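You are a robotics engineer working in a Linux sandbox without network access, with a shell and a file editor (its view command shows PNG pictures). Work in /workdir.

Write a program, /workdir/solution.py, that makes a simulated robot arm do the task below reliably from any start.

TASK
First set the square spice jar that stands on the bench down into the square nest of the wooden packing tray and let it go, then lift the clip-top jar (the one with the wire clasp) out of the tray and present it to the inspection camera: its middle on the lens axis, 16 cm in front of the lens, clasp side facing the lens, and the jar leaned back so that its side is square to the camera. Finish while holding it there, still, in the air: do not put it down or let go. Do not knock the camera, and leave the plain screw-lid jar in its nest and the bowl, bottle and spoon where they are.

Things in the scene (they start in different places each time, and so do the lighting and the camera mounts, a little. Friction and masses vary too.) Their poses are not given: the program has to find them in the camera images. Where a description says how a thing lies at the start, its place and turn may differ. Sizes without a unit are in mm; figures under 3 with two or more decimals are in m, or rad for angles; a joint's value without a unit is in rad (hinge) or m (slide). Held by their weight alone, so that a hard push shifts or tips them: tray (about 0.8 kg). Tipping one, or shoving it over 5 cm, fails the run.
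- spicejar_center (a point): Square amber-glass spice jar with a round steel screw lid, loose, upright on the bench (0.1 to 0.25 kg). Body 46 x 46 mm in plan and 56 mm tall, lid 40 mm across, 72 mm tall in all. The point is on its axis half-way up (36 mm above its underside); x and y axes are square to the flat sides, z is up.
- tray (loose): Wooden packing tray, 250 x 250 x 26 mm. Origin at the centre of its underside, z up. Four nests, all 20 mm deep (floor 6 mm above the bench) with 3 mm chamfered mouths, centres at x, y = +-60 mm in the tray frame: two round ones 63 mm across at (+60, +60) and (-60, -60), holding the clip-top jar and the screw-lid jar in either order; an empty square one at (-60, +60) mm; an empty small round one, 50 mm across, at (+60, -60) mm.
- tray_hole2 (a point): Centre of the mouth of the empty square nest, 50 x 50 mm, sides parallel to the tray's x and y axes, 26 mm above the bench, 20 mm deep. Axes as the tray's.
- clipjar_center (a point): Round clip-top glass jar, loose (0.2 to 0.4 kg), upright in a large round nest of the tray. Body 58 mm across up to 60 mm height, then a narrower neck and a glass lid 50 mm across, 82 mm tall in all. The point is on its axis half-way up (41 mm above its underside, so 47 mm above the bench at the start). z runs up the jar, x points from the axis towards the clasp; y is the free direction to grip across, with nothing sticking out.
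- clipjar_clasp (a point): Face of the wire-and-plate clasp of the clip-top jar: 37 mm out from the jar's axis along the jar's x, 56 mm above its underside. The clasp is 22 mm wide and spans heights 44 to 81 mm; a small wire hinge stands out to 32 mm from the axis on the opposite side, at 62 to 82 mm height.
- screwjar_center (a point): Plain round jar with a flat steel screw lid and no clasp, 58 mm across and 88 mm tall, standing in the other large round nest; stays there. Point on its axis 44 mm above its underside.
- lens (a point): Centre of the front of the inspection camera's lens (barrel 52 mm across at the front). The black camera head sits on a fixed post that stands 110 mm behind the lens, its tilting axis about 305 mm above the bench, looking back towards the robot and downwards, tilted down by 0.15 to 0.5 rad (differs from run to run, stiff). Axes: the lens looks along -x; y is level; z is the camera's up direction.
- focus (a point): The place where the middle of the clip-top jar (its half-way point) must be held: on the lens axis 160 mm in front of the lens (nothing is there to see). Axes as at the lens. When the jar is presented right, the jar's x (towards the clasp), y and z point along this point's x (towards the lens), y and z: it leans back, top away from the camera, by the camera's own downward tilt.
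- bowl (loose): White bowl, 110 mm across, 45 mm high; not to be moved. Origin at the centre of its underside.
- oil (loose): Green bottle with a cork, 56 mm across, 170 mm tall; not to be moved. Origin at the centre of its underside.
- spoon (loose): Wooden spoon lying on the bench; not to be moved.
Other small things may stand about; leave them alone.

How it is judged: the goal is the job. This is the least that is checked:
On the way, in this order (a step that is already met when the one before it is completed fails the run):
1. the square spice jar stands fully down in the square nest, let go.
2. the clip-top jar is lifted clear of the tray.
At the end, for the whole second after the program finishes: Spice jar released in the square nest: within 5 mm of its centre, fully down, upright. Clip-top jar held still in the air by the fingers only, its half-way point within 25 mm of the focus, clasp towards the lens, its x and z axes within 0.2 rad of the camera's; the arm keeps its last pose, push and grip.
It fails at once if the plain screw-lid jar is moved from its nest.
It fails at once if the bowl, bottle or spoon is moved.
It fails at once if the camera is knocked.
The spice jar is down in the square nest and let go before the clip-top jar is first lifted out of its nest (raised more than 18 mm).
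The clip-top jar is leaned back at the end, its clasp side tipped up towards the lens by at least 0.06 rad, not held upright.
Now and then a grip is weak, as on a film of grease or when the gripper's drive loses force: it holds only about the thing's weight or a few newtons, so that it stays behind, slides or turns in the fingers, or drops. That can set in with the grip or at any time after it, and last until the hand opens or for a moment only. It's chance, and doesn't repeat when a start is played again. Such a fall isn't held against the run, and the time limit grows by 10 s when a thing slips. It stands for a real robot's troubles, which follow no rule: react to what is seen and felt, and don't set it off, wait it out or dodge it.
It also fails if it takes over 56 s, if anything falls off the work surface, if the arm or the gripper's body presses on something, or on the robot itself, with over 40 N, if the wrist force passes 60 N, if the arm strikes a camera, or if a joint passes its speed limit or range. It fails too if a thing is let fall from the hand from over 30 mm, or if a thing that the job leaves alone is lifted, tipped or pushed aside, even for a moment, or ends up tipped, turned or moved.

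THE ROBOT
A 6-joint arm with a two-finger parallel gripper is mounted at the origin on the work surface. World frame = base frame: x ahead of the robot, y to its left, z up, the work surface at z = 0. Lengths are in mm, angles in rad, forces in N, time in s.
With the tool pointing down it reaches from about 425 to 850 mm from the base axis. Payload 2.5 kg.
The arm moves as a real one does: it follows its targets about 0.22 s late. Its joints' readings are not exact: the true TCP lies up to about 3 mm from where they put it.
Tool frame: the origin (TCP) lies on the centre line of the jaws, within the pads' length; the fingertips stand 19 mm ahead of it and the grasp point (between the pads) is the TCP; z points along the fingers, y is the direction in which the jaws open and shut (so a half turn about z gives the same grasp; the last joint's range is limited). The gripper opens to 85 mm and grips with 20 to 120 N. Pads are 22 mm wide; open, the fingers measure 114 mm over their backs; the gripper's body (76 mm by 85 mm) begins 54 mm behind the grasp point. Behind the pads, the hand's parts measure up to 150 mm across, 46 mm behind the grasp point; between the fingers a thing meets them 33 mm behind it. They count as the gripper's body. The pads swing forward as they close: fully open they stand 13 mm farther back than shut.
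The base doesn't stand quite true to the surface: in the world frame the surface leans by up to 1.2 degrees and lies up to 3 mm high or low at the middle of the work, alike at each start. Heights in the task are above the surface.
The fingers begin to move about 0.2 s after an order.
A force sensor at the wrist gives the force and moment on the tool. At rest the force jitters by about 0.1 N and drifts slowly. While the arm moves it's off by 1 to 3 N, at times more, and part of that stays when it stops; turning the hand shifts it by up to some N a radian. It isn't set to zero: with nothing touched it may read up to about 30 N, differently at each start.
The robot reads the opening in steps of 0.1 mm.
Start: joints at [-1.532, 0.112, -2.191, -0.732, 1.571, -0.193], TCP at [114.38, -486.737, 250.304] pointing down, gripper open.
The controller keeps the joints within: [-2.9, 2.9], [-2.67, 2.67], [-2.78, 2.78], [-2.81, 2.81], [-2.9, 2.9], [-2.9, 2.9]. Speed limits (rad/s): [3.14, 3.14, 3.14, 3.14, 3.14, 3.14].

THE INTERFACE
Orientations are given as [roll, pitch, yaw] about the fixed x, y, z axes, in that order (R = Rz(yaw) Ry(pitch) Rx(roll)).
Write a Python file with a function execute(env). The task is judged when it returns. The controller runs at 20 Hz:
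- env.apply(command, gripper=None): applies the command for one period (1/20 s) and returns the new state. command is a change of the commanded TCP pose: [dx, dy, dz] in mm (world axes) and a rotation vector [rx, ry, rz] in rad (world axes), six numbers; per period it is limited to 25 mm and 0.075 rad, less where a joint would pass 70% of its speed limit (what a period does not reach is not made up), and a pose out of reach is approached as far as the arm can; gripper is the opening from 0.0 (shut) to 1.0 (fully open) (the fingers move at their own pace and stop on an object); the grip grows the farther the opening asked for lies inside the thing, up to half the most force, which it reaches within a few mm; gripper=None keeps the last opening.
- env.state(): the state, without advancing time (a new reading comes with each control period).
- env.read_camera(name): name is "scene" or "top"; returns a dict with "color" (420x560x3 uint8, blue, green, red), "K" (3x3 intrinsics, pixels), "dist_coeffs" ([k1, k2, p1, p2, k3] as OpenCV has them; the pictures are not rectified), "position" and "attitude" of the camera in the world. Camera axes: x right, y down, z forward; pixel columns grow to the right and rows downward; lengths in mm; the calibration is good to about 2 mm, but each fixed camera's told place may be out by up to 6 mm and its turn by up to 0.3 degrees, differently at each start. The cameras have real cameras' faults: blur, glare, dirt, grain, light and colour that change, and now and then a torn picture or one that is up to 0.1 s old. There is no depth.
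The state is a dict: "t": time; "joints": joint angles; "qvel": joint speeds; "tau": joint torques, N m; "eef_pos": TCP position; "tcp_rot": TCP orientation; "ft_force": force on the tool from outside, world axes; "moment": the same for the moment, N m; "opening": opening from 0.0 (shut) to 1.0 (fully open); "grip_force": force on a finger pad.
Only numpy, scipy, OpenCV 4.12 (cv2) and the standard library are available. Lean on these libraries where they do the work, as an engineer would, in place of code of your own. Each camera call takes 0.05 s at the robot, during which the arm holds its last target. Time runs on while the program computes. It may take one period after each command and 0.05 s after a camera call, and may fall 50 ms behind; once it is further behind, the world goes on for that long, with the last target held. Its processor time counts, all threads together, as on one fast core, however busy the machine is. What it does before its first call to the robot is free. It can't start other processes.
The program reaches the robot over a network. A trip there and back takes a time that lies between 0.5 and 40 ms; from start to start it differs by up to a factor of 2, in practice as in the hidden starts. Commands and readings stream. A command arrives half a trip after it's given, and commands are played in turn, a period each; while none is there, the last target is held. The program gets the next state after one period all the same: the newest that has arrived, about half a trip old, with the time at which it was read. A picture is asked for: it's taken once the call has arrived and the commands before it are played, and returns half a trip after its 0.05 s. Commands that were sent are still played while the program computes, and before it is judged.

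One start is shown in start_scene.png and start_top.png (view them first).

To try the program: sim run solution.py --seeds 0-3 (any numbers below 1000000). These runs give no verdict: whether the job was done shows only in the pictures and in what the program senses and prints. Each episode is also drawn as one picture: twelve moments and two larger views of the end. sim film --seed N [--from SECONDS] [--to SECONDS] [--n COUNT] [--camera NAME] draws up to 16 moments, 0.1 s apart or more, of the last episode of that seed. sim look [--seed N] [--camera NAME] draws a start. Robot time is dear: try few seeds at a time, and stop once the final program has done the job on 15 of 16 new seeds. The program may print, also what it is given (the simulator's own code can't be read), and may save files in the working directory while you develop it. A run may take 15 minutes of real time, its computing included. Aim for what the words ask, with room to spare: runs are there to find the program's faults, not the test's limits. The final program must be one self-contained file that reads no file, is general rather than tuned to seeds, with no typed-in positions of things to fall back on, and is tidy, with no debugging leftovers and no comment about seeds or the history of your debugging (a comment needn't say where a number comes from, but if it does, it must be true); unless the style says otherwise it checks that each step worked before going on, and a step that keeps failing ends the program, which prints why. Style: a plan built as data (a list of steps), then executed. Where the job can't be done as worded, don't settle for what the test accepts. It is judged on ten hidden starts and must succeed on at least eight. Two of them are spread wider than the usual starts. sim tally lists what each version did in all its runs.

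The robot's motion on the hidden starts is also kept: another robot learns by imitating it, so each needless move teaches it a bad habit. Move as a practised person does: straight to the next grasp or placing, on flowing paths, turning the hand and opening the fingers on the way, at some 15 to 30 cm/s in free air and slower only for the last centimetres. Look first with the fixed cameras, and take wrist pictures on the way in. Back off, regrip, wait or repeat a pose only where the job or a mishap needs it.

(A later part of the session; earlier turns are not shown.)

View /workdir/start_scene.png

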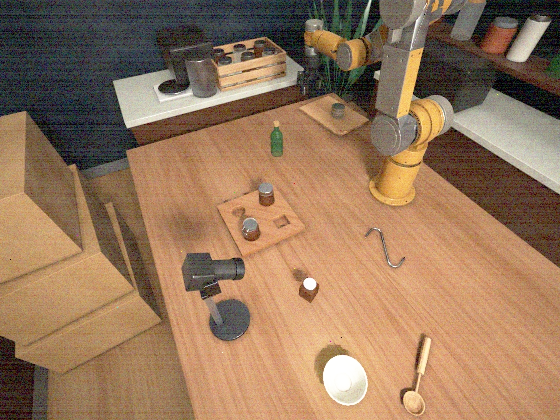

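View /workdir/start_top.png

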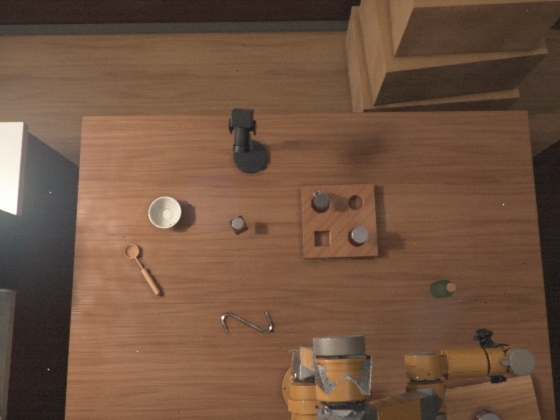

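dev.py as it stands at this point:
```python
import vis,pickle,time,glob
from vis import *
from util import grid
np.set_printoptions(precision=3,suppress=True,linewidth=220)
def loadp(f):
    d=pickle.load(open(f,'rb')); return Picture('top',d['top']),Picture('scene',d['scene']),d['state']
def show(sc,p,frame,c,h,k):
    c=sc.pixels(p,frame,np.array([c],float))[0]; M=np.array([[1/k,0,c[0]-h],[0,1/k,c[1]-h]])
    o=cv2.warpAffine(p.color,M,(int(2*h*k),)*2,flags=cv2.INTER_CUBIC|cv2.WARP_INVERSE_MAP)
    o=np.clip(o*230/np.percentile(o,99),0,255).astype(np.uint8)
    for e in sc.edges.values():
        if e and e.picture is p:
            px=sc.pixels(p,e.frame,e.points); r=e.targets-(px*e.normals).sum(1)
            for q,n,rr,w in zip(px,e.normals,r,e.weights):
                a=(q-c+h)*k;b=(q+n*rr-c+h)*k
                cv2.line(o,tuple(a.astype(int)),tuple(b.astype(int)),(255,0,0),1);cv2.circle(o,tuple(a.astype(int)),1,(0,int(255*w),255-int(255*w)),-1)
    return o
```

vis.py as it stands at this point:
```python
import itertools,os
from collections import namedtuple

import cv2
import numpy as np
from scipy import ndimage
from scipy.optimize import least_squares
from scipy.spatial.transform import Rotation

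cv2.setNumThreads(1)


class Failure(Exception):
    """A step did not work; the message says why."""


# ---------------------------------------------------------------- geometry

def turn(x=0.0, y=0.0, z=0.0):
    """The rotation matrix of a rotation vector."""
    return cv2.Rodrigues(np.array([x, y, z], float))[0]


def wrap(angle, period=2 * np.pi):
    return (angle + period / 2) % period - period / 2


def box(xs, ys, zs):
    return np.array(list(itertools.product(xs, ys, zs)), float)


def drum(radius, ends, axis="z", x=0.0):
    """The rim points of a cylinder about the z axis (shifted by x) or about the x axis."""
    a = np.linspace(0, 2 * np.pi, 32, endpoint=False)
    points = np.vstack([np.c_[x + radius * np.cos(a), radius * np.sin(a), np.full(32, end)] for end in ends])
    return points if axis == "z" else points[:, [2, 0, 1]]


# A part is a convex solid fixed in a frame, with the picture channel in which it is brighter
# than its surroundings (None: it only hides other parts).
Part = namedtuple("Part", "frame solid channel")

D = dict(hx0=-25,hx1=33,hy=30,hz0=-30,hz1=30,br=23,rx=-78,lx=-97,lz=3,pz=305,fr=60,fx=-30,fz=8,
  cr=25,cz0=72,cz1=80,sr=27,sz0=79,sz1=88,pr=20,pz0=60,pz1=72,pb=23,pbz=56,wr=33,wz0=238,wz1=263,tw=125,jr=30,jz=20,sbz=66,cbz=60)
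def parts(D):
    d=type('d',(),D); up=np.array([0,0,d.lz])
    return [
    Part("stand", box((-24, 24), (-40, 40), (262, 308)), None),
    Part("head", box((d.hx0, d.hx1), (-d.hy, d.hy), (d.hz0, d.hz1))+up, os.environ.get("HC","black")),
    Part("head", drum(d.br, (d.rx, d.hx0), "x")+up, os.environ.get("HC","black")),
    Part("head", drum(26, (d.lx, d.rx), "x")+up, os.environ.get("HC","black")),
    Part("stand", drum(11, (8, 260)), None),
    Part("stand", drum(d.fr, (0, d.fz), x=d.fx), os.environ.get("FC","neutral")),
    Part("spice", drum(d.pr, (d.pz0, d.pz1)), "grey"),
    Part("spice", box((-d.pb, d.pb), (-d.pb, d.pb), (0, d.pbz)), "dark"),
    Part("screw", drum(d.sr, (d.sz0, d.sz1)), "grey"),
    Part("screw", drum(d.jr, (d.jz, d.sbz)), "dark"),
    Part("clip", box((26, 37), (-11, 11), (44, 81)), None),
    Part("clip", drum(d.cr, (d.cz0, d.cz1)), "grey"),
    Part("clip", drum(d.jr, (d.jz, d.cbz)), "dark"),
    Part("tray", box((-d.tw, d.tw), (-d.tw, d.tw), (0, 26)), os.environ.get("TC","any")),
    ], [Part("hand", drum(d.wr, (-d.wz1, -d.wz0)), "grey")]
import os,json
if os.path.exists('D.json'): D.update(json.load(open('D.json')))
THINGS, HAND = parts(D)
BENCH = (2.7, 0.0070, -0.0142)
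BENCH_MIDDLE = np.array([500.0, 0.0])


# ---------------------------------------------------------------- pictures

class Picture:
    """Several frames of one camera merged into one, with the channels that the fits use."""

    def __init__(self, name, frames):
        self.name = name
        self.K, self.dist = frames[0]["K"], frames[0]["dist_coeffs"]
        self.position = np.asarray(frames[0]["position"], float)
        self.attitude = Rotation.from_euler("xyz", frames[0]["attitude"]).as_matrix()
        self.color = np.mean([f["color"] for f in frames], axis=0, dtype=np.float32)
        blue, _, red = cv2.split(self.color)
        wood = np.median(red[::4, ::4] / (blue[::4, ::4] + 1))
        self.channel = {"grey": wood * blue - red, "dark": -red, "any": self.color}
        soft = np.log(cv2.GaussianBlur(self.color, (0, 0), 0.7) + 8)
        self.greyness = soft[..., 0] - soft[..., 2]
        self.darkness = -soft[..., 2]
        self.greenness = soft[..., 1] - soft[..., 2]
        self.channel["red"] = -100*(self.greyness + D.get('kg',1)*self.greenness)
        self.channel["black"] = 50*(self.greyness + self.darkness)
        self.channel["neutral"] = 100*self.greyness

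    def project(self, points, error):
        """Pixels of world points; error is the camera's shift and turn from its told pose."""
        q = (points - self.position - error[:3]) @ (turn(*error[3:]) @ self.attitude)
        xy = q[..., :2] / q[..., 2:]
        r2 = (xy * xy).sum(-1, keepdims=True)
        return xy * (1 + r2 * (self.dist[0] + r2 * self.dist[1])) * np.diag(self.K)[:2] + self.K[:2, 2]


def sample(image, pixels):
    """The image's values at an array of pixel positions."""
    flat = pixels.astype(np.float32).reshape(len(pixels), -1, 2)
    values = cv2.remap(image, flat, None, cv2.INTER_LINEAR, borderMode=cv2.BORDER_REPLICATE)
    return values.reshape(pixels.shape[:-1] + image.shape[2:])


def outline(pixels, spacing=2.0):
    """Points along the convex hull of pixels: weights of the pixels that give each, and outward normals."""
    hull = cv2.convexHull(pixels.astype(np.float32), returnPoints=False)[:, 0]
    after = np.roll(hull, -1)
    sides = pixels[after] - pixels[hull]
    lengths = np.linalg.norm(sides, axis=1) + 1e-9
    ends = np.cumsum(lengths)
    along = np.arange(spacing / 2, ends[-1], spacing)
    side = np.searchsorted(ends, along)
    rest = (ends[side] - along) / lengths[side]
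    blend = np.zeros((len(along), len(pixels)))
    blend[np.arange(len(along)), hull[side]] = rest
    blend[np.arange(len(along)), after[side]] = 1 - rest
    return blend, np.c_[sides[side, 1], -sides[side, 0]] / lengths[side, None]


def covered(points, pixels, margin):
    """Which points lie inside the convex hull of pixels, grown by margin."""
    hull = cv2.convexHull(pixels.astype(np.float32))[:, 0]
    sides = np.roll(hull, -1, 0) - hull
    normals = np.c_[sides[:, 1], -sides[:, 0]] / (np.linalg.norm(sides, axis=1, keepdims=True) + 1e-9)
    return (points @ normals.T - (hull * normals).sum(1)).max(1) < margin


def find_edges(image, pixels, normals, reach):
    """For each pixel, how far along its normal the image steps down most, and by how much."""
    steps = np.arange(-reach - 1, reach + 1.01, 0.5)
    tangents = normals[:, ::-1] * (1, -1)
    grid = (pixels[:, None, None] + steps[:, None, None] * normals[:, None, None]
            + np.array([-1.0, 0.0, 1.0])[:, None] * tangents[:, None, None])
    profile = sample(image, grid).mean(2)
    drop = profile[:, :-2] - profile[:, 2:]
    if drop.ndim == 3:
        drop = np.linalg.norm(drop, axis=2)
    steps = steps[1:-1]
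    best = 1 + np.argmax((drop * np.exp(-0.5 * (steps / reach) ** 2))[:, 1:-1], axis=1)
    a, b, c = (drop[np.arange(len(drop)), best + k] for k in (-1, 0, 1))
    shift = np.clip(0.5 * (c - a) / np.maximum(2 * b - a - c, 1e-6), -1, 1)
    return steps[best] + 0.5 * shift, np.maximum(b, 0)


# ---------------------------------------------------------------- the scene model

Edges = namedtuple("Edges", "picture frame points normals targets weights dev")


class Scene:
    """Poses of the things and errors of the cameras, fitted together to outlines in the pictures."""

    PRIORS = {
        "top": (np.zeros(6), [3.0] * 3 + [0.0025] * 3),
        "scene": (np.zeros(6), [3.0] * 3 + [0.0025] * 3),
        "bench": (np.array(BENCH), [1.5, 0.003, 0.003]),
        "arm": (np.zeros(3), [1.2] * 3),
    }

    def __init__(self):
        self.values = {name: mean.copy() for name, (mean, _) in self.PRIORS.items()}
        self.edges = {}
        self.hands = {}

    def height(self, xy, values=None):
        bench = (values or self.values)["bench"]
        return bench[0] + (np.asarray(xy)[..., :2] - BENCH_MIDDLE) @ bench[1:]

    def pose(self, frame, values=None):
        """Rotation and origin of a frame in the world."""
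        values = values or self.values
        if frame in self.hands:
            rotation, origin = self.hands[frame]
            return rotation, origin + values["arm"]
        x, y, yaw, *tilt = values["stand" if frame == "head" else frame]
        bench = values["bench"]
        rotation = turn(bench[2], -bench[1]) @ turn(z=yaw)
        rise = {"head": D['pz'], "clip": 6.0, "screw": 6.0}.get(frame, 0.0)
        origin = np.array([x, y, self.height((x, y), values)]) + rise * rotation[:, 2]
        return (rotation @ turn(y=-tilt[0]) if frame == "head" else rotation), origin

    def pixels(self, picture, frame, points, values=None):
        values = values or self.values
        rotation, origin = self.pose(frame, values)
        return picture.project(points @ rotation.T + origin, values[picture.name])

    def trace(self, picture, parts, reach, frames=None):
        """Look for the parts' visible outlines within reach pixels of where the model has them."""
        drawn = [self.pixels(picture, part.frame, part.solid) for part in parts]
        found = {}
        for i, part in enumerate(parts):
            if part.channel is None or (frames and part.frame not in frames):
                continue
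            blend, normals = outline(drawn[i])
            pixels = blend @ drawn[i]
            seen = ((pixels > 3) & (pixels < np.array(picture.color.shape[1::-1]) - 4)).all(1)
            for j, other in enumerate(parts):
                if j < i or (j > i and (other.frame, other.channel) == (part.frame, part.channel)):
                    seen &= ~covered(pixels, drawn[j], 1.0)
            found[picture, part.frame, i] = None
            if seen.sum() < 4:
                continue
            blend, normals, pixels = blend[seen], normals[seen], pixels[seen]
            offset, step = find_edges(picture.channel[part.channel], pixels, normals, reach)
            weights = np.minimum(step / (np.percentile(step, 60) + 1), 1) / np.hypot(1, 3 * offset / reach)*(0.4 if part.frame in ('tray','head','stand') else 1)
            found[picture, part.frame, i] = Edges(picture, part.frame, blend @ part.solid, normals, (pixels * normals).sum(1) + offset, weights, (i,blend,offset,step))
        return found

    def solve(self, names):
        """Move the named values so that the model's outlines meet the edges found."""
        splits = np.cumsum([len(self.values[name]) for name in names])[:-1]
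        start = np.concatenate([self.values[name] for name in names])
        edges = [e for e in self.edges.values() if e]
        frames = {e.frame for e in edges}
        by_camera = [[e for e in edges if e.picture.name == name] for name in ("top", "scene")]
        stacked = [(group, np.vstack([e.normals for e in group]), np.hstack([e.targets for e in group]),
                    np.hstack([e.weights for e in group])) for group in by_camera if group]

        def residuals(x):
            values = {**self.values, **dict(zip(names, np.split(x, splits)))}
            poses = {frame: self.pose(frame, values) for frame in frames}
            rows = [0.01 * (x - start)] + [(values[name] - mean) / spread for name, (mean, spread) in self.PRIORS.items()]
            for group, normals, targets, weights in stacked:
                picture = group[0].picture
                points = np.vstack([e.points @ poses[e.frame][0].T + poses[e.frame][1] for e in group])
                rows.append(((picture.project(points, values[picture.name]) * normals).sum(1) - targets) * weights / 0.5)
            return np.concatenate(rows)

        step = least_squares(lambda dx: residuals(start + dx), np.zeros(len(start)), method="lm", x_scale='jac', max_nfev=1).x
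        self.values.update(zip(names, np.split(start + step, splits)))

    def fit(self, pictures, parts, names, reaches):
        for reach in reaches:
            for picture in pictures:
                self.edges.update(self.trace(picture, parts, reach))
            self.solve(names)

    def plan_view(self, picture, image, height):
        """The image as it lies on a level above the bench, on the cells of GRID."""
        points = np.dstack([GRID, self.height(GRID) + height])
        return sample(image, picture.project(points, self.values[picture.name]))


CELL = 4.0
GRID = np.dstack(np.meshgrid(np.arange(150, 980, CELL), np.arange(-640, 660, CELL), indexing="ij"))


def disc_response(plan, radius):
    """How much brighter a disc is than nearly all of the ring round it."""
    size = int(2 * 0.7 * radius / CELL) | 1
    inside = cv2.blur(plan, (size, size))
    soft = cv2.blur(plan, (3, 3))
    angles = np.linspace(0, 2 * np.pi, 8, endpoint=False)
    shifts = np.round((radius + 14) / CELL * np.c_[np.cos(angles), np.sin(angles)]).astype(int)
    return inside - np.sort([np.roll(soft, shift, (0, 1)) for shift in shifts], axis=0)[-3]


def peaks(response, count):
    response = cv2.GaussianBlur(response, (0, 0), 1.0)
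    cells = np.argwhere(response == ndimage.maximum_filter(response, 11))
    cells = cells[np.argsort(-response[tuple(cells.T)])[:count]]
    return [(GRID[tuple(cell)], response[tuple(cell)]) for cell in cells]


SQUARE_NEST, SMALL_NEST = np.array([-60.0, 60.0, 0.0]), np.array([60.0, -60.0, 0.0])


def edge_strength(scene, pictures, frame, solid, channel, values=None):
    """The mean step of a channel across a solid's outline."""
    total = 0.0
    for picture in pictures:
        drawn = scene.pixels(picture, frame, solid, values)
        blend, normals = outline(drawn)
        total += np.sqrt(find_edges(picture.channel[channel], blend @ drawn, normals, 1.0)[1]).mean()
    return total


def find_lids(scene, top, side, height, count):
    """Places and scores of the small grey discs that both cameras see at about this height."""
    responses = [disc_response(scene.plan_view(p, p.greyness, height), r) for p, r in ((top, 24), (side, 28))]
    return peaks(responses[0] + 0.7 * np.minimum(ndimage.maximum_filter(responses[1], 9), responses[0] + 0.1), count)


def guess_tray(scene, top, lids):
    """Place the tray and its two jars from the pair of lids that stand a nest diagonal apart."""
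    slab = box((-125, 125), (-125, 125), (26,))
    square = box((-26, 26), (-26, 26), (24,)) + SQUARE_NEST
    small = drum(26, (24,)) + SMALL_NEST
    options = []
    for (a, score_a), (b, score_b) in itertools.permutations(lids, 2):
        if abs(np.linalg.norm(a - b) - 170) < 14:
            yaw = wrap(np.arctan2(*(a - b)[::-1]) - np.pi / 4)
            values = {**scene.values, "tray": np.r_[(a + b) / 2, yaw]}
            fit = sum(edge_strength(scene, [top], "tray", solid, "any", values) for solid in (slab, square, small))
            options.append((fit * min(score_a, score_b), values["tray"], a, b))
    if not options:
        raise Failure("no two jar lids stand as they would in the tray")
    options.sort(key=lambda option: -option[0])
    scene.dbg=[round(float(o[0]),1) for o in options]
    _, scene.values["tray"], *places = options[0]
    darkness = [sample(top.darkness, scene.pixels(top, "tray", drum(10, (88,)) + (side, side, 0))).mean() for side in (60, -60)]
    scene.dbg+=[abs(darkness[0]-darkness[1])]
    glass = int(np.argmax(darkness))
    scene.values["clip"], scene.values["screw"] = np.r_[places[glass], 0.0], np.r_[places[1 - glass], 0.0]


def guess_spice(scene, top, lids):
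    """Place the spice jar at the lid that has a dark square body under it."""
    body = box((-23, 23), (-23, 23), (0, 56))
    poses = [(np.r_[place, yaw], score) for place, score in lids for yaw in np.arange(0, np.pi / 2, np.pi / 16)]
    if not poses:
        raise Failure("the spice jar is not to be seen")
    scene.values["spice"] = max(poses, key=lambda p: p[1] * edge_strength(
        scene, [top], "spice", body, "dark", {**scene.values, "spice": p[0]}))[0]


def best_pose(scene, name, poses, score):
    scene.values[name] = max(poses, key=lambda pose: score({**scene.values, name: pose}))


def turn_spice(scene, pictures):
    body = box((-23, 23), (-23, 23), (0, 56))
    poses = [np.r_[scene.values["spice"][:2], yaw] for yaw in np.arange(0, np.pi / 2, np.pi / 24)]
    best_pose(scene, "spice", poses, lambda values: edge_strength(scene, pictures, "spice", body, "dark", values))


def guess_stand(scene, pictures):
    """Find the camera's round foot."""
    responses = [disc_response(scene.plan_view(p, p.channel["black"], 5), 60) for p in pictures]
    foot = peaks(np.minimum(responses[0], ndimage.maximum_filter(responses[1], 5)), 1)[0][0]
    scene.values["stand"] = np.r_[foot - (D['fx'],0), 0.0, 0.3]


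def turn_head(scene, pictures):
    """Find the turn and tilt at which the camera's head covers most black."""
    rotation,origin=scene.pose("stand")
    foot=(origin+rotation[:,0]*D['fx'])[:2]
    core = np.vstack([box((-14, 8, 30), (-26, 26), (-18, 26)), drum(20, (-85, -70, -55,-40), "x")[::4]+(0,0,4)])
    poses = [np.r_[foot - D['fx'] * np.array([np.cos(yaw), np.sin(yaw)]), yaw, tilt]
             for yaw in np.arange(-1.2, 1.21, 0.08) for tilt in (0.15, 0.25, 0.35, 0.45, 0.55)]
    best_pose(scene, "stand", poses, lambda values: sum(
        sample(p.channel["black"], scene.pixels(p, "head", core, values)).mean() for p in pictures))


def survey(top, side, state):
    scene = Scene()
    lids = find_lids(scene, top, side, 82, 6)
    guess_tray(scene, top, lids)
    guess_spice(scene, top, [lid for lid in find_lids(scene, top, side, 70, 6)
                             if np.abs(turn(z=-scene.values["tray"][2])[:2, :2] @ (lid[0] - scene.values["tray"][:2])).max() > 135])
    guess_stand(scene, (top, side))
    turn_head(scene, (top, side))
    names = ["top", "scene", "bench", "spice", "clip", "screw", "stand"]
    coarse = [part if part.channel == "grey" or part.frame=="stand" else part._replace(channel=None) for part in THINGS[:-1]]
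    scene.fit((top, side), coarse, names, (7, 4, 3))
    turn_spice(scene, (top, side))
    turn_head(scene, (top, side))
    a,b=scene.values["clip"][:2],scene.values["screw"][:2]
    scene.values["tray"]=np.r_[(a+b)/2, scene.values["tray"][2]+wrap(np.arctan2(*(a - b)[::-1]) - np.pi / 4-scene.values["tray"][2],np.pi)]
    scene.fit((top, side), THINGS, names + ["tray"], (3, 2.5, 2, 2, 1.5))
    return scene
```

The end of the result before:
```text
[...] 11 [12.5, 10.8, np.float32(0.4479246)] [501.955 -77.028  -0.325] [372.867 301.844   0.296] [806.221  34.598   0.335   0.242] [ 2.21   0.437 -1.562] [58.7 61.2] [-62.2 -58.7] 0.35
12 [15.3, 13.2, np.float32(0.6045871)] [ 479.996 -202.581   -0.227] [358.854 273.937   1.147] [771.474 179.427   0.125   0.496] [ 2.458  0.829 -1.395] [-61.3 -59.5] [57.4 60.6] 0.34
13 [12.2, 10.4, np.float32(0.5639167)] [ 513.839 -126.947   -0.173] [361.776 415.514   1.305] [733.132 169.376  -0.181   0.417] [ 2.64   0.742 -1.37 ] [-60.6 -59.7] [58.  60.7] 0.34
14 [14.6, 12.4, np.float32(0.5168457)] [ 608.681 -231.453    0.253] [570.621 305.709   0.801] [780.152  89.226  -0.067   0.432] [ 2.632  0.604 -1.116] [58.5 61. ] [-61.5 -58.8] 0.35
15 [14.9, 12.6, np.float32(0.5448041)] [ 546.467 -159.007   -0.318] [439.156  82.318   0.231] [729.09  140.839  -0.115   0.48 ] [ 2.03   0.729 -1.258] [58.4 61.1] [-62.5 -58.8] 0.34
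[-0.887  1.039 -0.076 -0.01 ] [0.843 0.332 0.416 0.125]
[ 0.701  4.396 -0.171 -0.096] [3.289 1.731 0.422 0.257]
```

```bash
cd /workdir; cat > t7.py <<'E'
from dev import *
o=[];o2=[]
for i in range(16):
    T,S,st=loadp('data/c%03d.pkl'%i); sc=survey(T,S,st)
    o+=[show(sc,T,'head',(-30,0,0),31.25,4),show(sc,S,'head',(-30,0,0),41.7,3)]
    sc.edges={}
    o2+=[show(sc,T,'clip',(0,0,60),15.63,8),show(sc,S,'clip',(0,0,60),15.63,8)]
cv2.imwrite('pics/a0.png',grid(o,8));cv2.imwrite('pics/a1.png',grid(o2,8))
E
python3 t7.py
```

View /workdir/pics/a0.png

View /workdir/pics/a1.png

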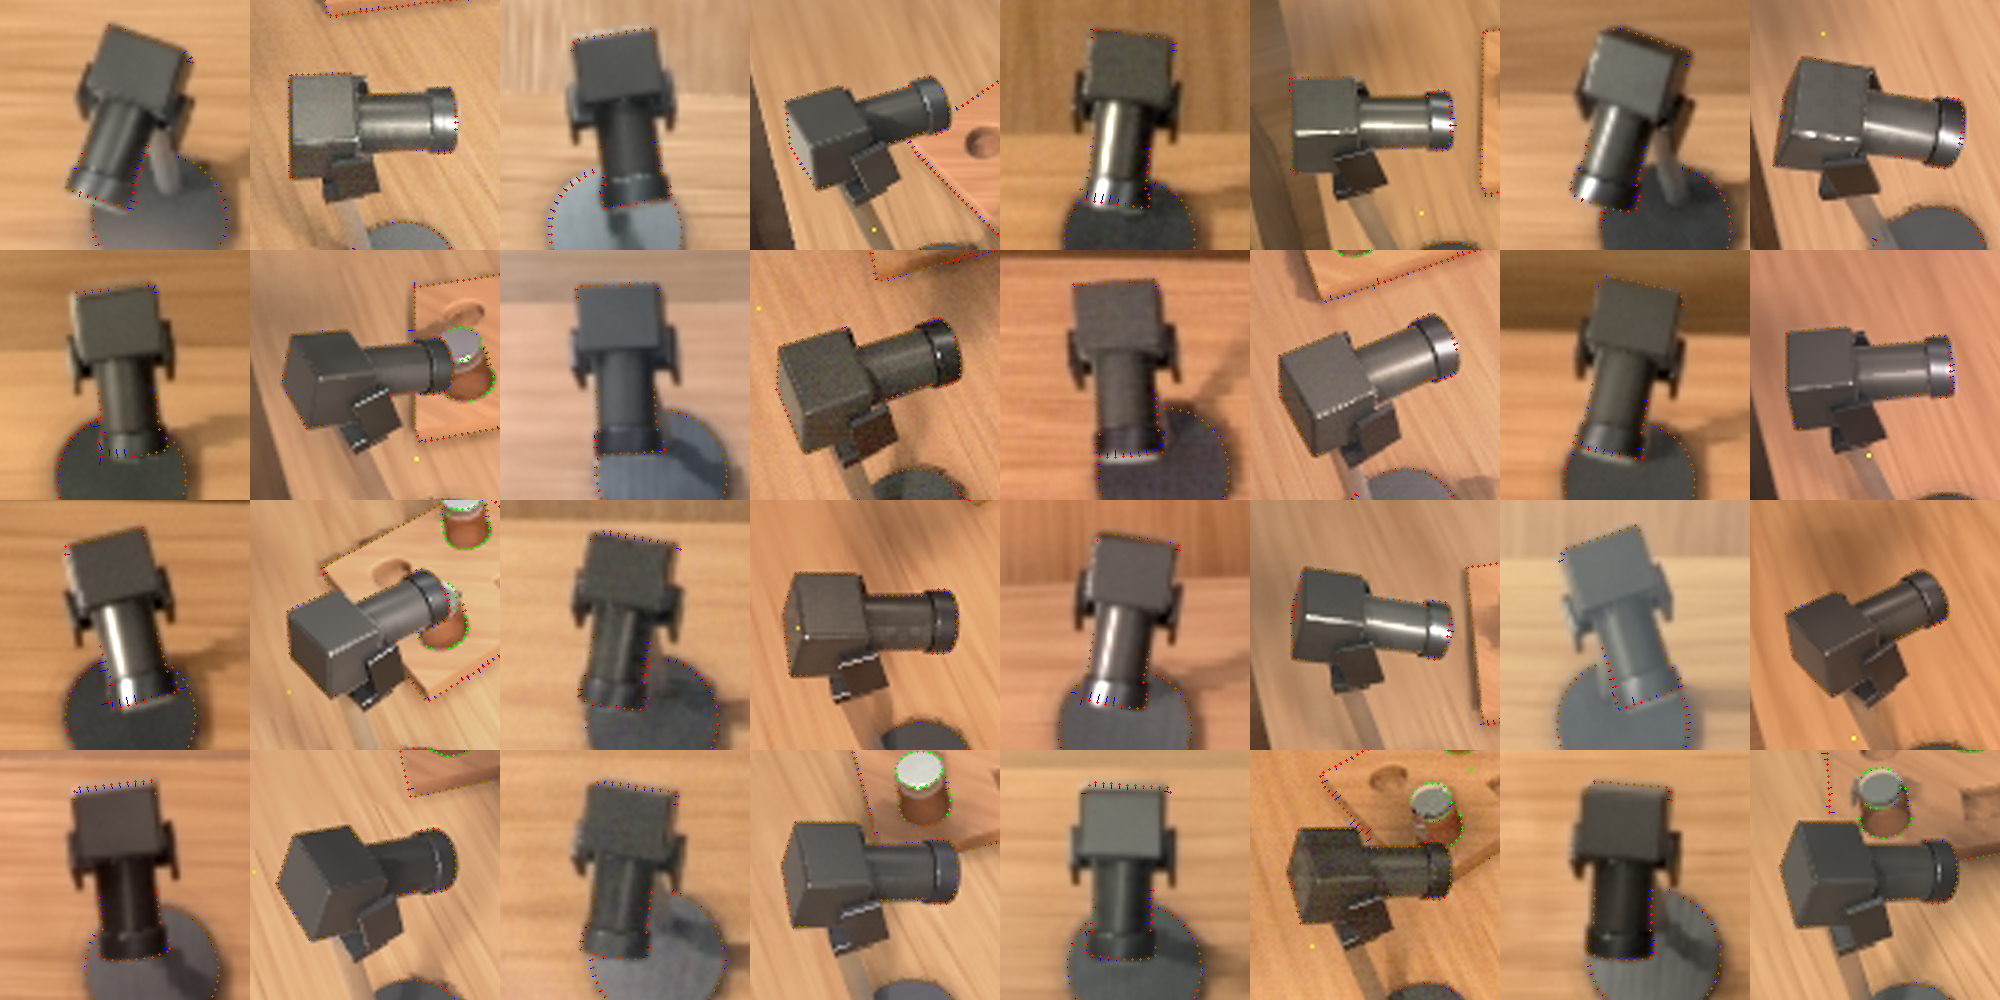

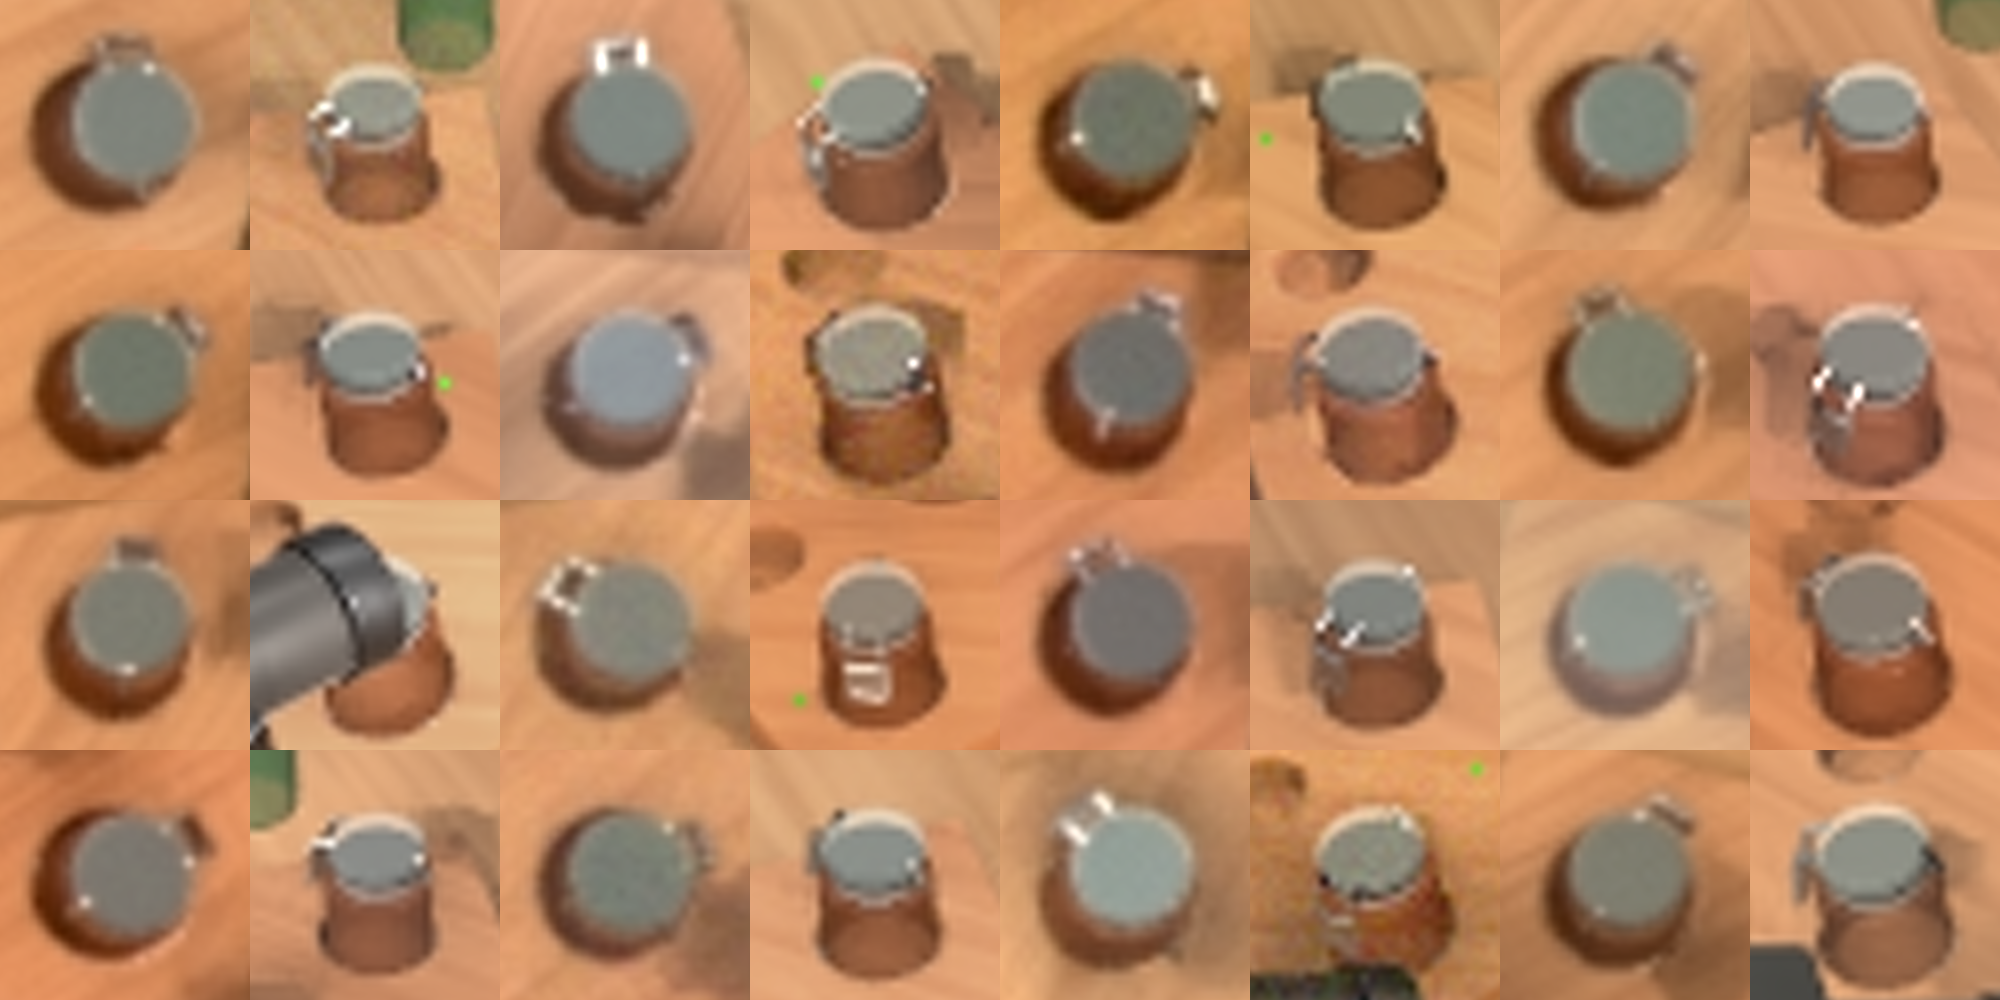

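```bash
cd /workdir; python3 - <<'E'
s=open('vis.py').read()
s=s.replace('''def covered(points, pixels, margin):
    """Which points lie inside the convex hull of pixels, grown by margin."""''','''def outside(points, pixels):
    """About how far points lie outside the convex hull of pixels (negative inside)."""''').replace(".max(1) < margin",".max(1)").replace("seen &= ~covered(pixels, drawn[j], 1.0)","seen &= outside(pixels, drawn[j]) > 1.0")
s+='''

def wire(*corners):
    """Points every 2 mm or so along a bent wire."""
    return np.vstack([np.linspace(a, b, int(np.linalg.norm(np.subtract(b, a)) / 2), endpoint=False)
                      for a, b in zip(corners, corners[1:])])


CLASP = np.vstack([wire((24, -9, 80), (35, -9, 70), (35, -9, 46), (35, 9, 46), (35, 9, 70), (24, 9, 80)),
                   wire((36, -9, 60), (36, 9, 60)), wire((36, -9, 53), (36, 9, 53)), wire((24, 0, 81), (31, 0, 76), (31, 0, 63)) * (-1, 1, 1)])


def clasp_scores(scene, picture, angles):
    """For each turn of the clasp, how much grey it explains that a plain jar would not show."""
    lid, body = (scene.pixels(picture, "clip", drum(*size)) for size in ((24, (66, 82)), (30, (18, 60))))
    middle = np.round(scene.pixels(picture, "clip", np.array([[0.0, 0.0, 62.0]]))[0])
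    patch = np.dstack(np.meshgrid(np.arange(-16, 17), np.arange(-16, 17))) + middle
    pixels = patch.reshape(-1, 2)
    gaps = [outside(pixels, hull) for hull in (lid, body)]
    blurred = [1 / (1 + np.exp(gap / width)) for gap in gaps for width in (0.4, 0.9)]
    plain = np.c_[np.ones(len(pixels)), pixels - middle, np.transpose(blurred), blurred[0] * blurred[2]]
    free = np.min([outside(pixels, scene.pixels(picture, p.frame, p.solid)) for p in THINGS if p.frame in ("head", "screw")], axis=0) > 1.5
    grey = sample(picture.greyness, patch).ravel()
    extra = free * (grey - plain @ np.linalg.lstsq(plain[free], grey[free], rcond=None)[0]) * (1 - blurred[0])
    points = np.stack([CLASP @ turn(z=angle - scene.values["clip"][2]).T for angle in angles])
    spots = scene.pixels(picture, "clip", points)
    rotation, origin = scene.pose("clip")
    facing = points[..., :2] @ ((picture.position - origin) @ rotation)[:2] > 0
    seen = facing | (outside(spots.reshape(-1, 2), body).reshape(facing.shape) > 0)
    return (sample(extra.reshape(33, 33).astype(np.float32), spots - middle + 16) * seen).mean(1)
'''
open('vis.py','w').write(s)
E
cat > t8.py <<'E'
from dev import *
o2=[]
A=np.arange(-np.pi,np.pi,0.02)
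for i in range(16):
    T,S,st=loadp('data/c%03d.pkl'%i); sc=survey(T,S,st); sc.edges={}
    t0=time.process_time();a,b=[clasp_scores(sc,p,A) for p in (T,S)]; t0=time.process_time()-t0
    y=A[(a+b).argmax()]; c=a+b
    print(i,np.array([A[a.argmax()],A[b.argmax()],y]),np.array([a.max(),b.max(),c.max(),c[abs(wrap(A-y))>0.6].max()]),round(t0,3))
    sc.values['clip'][2]=y
    for p in (T,S):
        im=show(sc,p,'clip',(0,0,60),15.63,8); c=sc.pixels(p,'clip',np.array([[0,0,60.]]))[0]
        for q in sc.pixels(p,'clip',CLASP): cv2.circle(im,tuple(((q-c+15.63)*8).astype(int)),1,(255,0,0),-1)
        o2.append(im)
cv2.imwrite('pics/a1.png',grid(o2,8))
E
python3 t8.py
```

View /workdir/pics/a1.png

```text
0 [0.118 0.118 0.118] [0.131 0.139 0.27  0.09 ] 0.092
1 [0.118 0.158 0.118] [0.212 0.182 0.393 0.087] 0.087
2 [-1.122 -1.202 -1.122] [0.188 0.025 0.21  0.017] 0.058
3 [-0.582 -0.742 -0.622] [0.105 0.098 0.193 0.051] 0.088
4 [-1.022 -0.882 -1.002] [0.109 0.055 0.16  0.006] 0.059
5 [-1.102  1.258 -1.062] [0.102 0.024 0.103 0.037] 0.064
6 [-0.442 -0.542 -0.462] [0.167 0.124 0.287 0.044] 0.069
7 [0.418 0.398 0.418] [0.135 0.142 0.276 0.041] 0.087
8 [-0.062  1.058 -0.062] [0.078 0.033 0.084 0.058] 0.104
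9 [0.998 1.058 1.038] [0.219 0.256 0.471 0.074] 0.076
10 [0.418 0.398 0.398] [0.203 0.154 0.357 0.071] 0.091
11 [-1.102 -1.022 -1.062] [0.097 0.092 0.187 0.058] 0.065
12 [-2.742 -1.002 -0.962] [0.061 0.057 0.075 0.069] 0.064
13 [-1.162 -1.022 -1.102] [0.079 0.061 0.135 0.031] 0.073
14 [0.598 0.638 0.598] [0.215 0.227 0.438 0.112] 0.056
15 [-0.622 -0.622 -0.622] [0.099 0.129 0.228 0.018] 0.07
```

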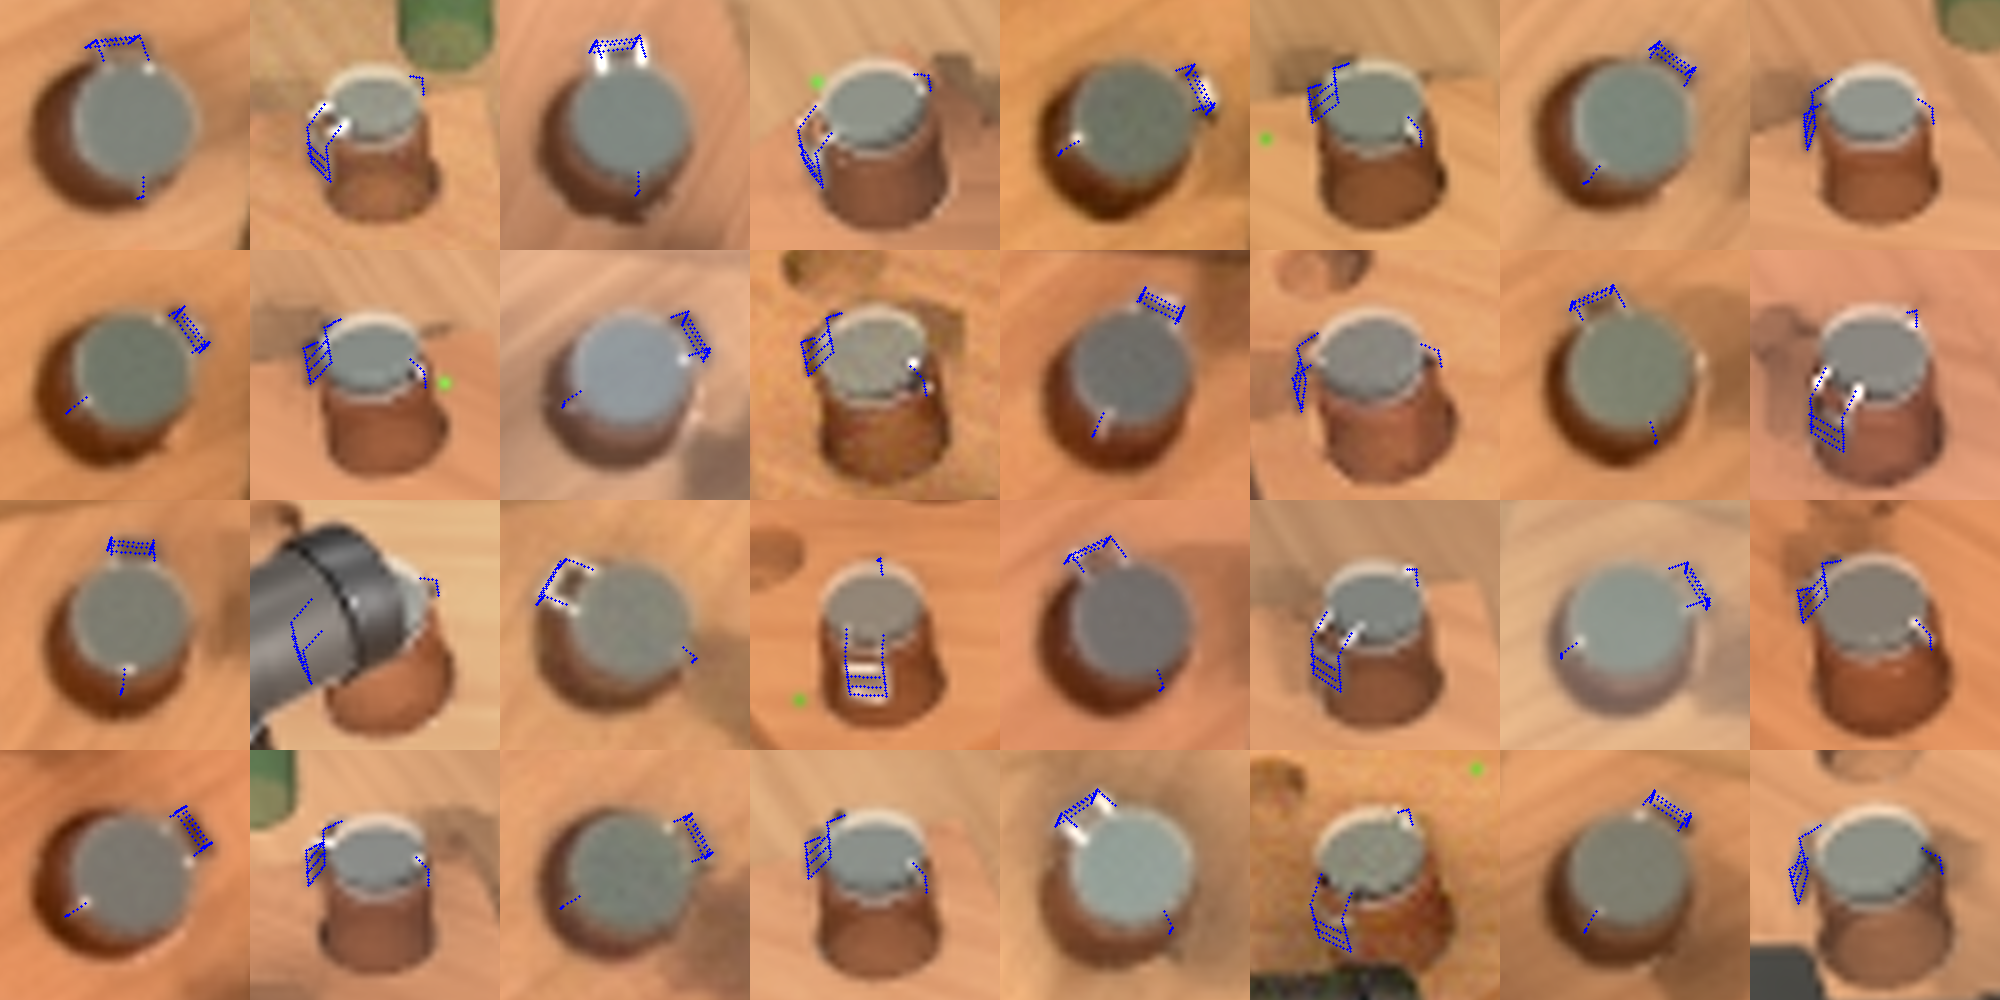

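```bash
cd /workdir; python3 - <<'E'
s=open('vis.py').read()
s=s.replace('''    grey = sample(picture.greyness, patch).ravel()
''','''    grey = sample(picture.greyness, patch).ravel()
    m=os.environ.get("M","0")
    if m=="1": grey=np.maximum(grey,np.median(grey)-0.03)
    if m=="2": grey=sample(picture.channel["grey"], patch).ravel()/sample(picture.color,patch).mean()
    if m in "34":
        c=sample(picture.color,patch).reshape(-1,3); k=np.median(c[:,2]/(c[:,0]+1)); grey=(k*c[:,0]-c[:,2])/(c.mean(1)+np.median(c)*(1 if m=="3" else 0.4))
''')
open('vis.py','w').write(s)
E
for m in 1 2 3 4; do echo $m; M=$m python3 t8.py; done
```

```text
1
0 [ 0.118 -0.662  0.098] [0.116 0.108 0.214 0.092] 0.086
1 [0.098 0.118 0.118] [0.212 0.152 0.364 0.074] 0.104
2 [-1.042 -1.222 -1.082] [0.19  0.028 0.211 0.043] 0.088
3 [-0.582 -0.722 -0.602] [0.113 0.101 0.205 0.059] 0.08
4 [-1.062 -0.842 -1.042] [0.14  0.056 0.191 0.059] 0.086
5 [-1.082 -2.362 -1.082] [0.103 0.016 0.109 0.037] 0.093
6 [-0.402 -0.542 -0.462] [0.19  0.123 0.309 0.07 ] 0.081
7 [0.418 0.398 0.398] [0.119 0.123 0.242 0.051] 0.062
8 [-0.082 -3.002 -0.082] [0.097 0.037 0.106 0.062] 0.083
9 [0.978 1.058 1.038] [0.214 0.184 0.393 0.067] 0.108
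10 [0.398 0.358 0.378] [0.187 0.08  0.264 0.044] 0.082
11 [-1.102 -1.022 -1.062] [0.097 0.097 0.192 0.059] 0.078
12 [-2.642 -0.982 -1.002] [0.041 0.055 0.087 0.051] 0.075
13 [-1.122 -1.002 -1.102] [0.079 0.06  0.134 0.031] 0.079
14 [0.598 0.618 0.598] [0.205 0.122 0.327 0.072] 0.089
15 [-0.602 -0.622 -0.622] [0.11  0.128 0.237 0.053] 0.073
2
0 [0.118 0.118 0.118] [0.191 0.2   0.391 0.148] 0.092
1 [0.078 0.098 0.078] [0.489 0.288 0.774 0.182] 0.063
2 [-0.982 -1.522 -0.982] [0.443 0.023 0.454 0.176] 0.075
3 [-0.582 -0.702 -0.582] [0.186 0.137 0.311 0.068] 0.055
4 [-1.102 -1.002 -1.062] [0.22  0.063 0.279 0.003] 0.072
5 [-1.082  2.338 -0.982] [0.136 0.035 0.136 0.062] 0.075
6 [-0.362 -0.502 -0.382] [0.399 0.2   0.579 0.139] 0.065
7 [0.418 0.418 0.418] [0.238 0.199 0.437 0.081] 0.067
8 [-0.082 -3.022 -0.082] [0.144 0.057 0.156 0.07 ] 0.055
9 [0.978 1.058 1.038] [0.404 0.356 0.739 0.11 ] 0.062
10 [0.338 0.398 0.358] [0.382 0.185 0.56  0.108] 0.063
11 [-1.042 -1.062 -1.062] [0.142 0.154 0.297 0.079] 0.059
12 [-2.742 -1.022 -1.002] [0.099 0.11  0.148 0.099] 0.057
13 [-1.142 -1.022 -1.122] [0.136 0.067 0.198 0.036] 0.057
14 [0.598 0.638 0.598] [0.409 0.302 0.706 0.174] 0.073
15 [-0.602 -0.642 -0.622] [0.211 0.213 0.423 0.058] 0.065
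3
0 [0.118 0.118 0.118] [0.105 0.105 0.21  0.062] 0.063
1 [0.078 0.118 0.098] [0.216 0.15  0.364 0.084] 0.072
2 [-1.002 -1.442 -1.022] [0.199 0.012 0.202 0.046] 0.076
3 [-0.582 -0.742 -0.602] [0.096 0.068 0.155 0.033] 0.077
4 [-1.062 -1.002 -1.062] [0.11  0.029 0.139 0.001] 0.078
5 [-1.062  1.258 -0.982] [0.069 0.018 0.065 0.034] 0.093
6 [-0.382 -0.502 -0.402] [0.197 0.1   0.287 0.054] 0.072
7 [0.418 0.418 0.418] [0.123 0.112 0.235 0.044] 0.066
8 [-0.062 -3.002 -0.062] [0.075 0.024 0.08  0.042] 0.091
9 [0.978 1.058 1.038] [0.201 0.228 0.42  0.054] 0.065
10 [0.398 0.398 0.398] [0.194 0.108 0.302 0.061] 0.07
11 [-1.062 -1.062 -1.062] [0.075 0.08  0.155 0.043] 0.086
12 [-2.742 -1.002 -2.742] [0.062 0.05  0.061 0.054] 0.07
13 [-1.122 -1.022 -1.122] [0.074 0.038 0.109 0.017] 0.093
14 [0.598 0.638 0.598] [0.189 0.174 0.36  0.093] 0.081
15 [-0.602 -0.642 -0.622] [0.099 0.11  0.209 0.016] 0.091
4
0 [0.118 0.118 0.118] [0.153 0.154 0.306 0.085] 0.079
1 [0.098 0.118 0.098] [0.281 0.213 0.493 0.12 ] 0.076
2 [-1.022 -1.382 -1.042] [0.256 0.02  0.261 0.031] 0.081
3 [-0.582 -0.742 -0.602] [0.136 0.104 0.225 0.046] 0.068
4 [-1.062 -1.022 -1.062] [0.147 0.046 0.192 0.002] 0.079
5 [-1.062  1.258 -0.982] [0.102 0.034 0.093 0.048] 0.087
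6 [-0.382 -0.502 -0.402] [0.262 0.148 0.395 0.072] 0.077
7 [0.418 0.418 0.418] [0.177 0.168 0.344 0.07 ] 0.068
8 [-0.062  1.058 -0.062] [0.105 0.031 0.111 0.066] 0.063
9 [0.978 1.058 1.038] [0.274 0.338 0.6   0.076] 0.055
10 [0.418 0.418 0.418] [0.267 0.163 0.43  0.09 ] 0.065
11 [-1.062 -1.082 -1.062] [0.107 0.117 0.224 0.063] 0.096
12 [-2.742 -1.002 -2.742] [0.089 0.07  0.088 0.069] 0.082
13 [-1.122 -1.022 -1.122] [0.104 0.059 0.159 0.024] 0.071
14 [0.598 0.658 0.598] [0.265 0.264 0.522 0.139] 0.086
15 [-0.602 -0.642 -0.622] [0.134 0.161 0.294 0.018] 0.077
```

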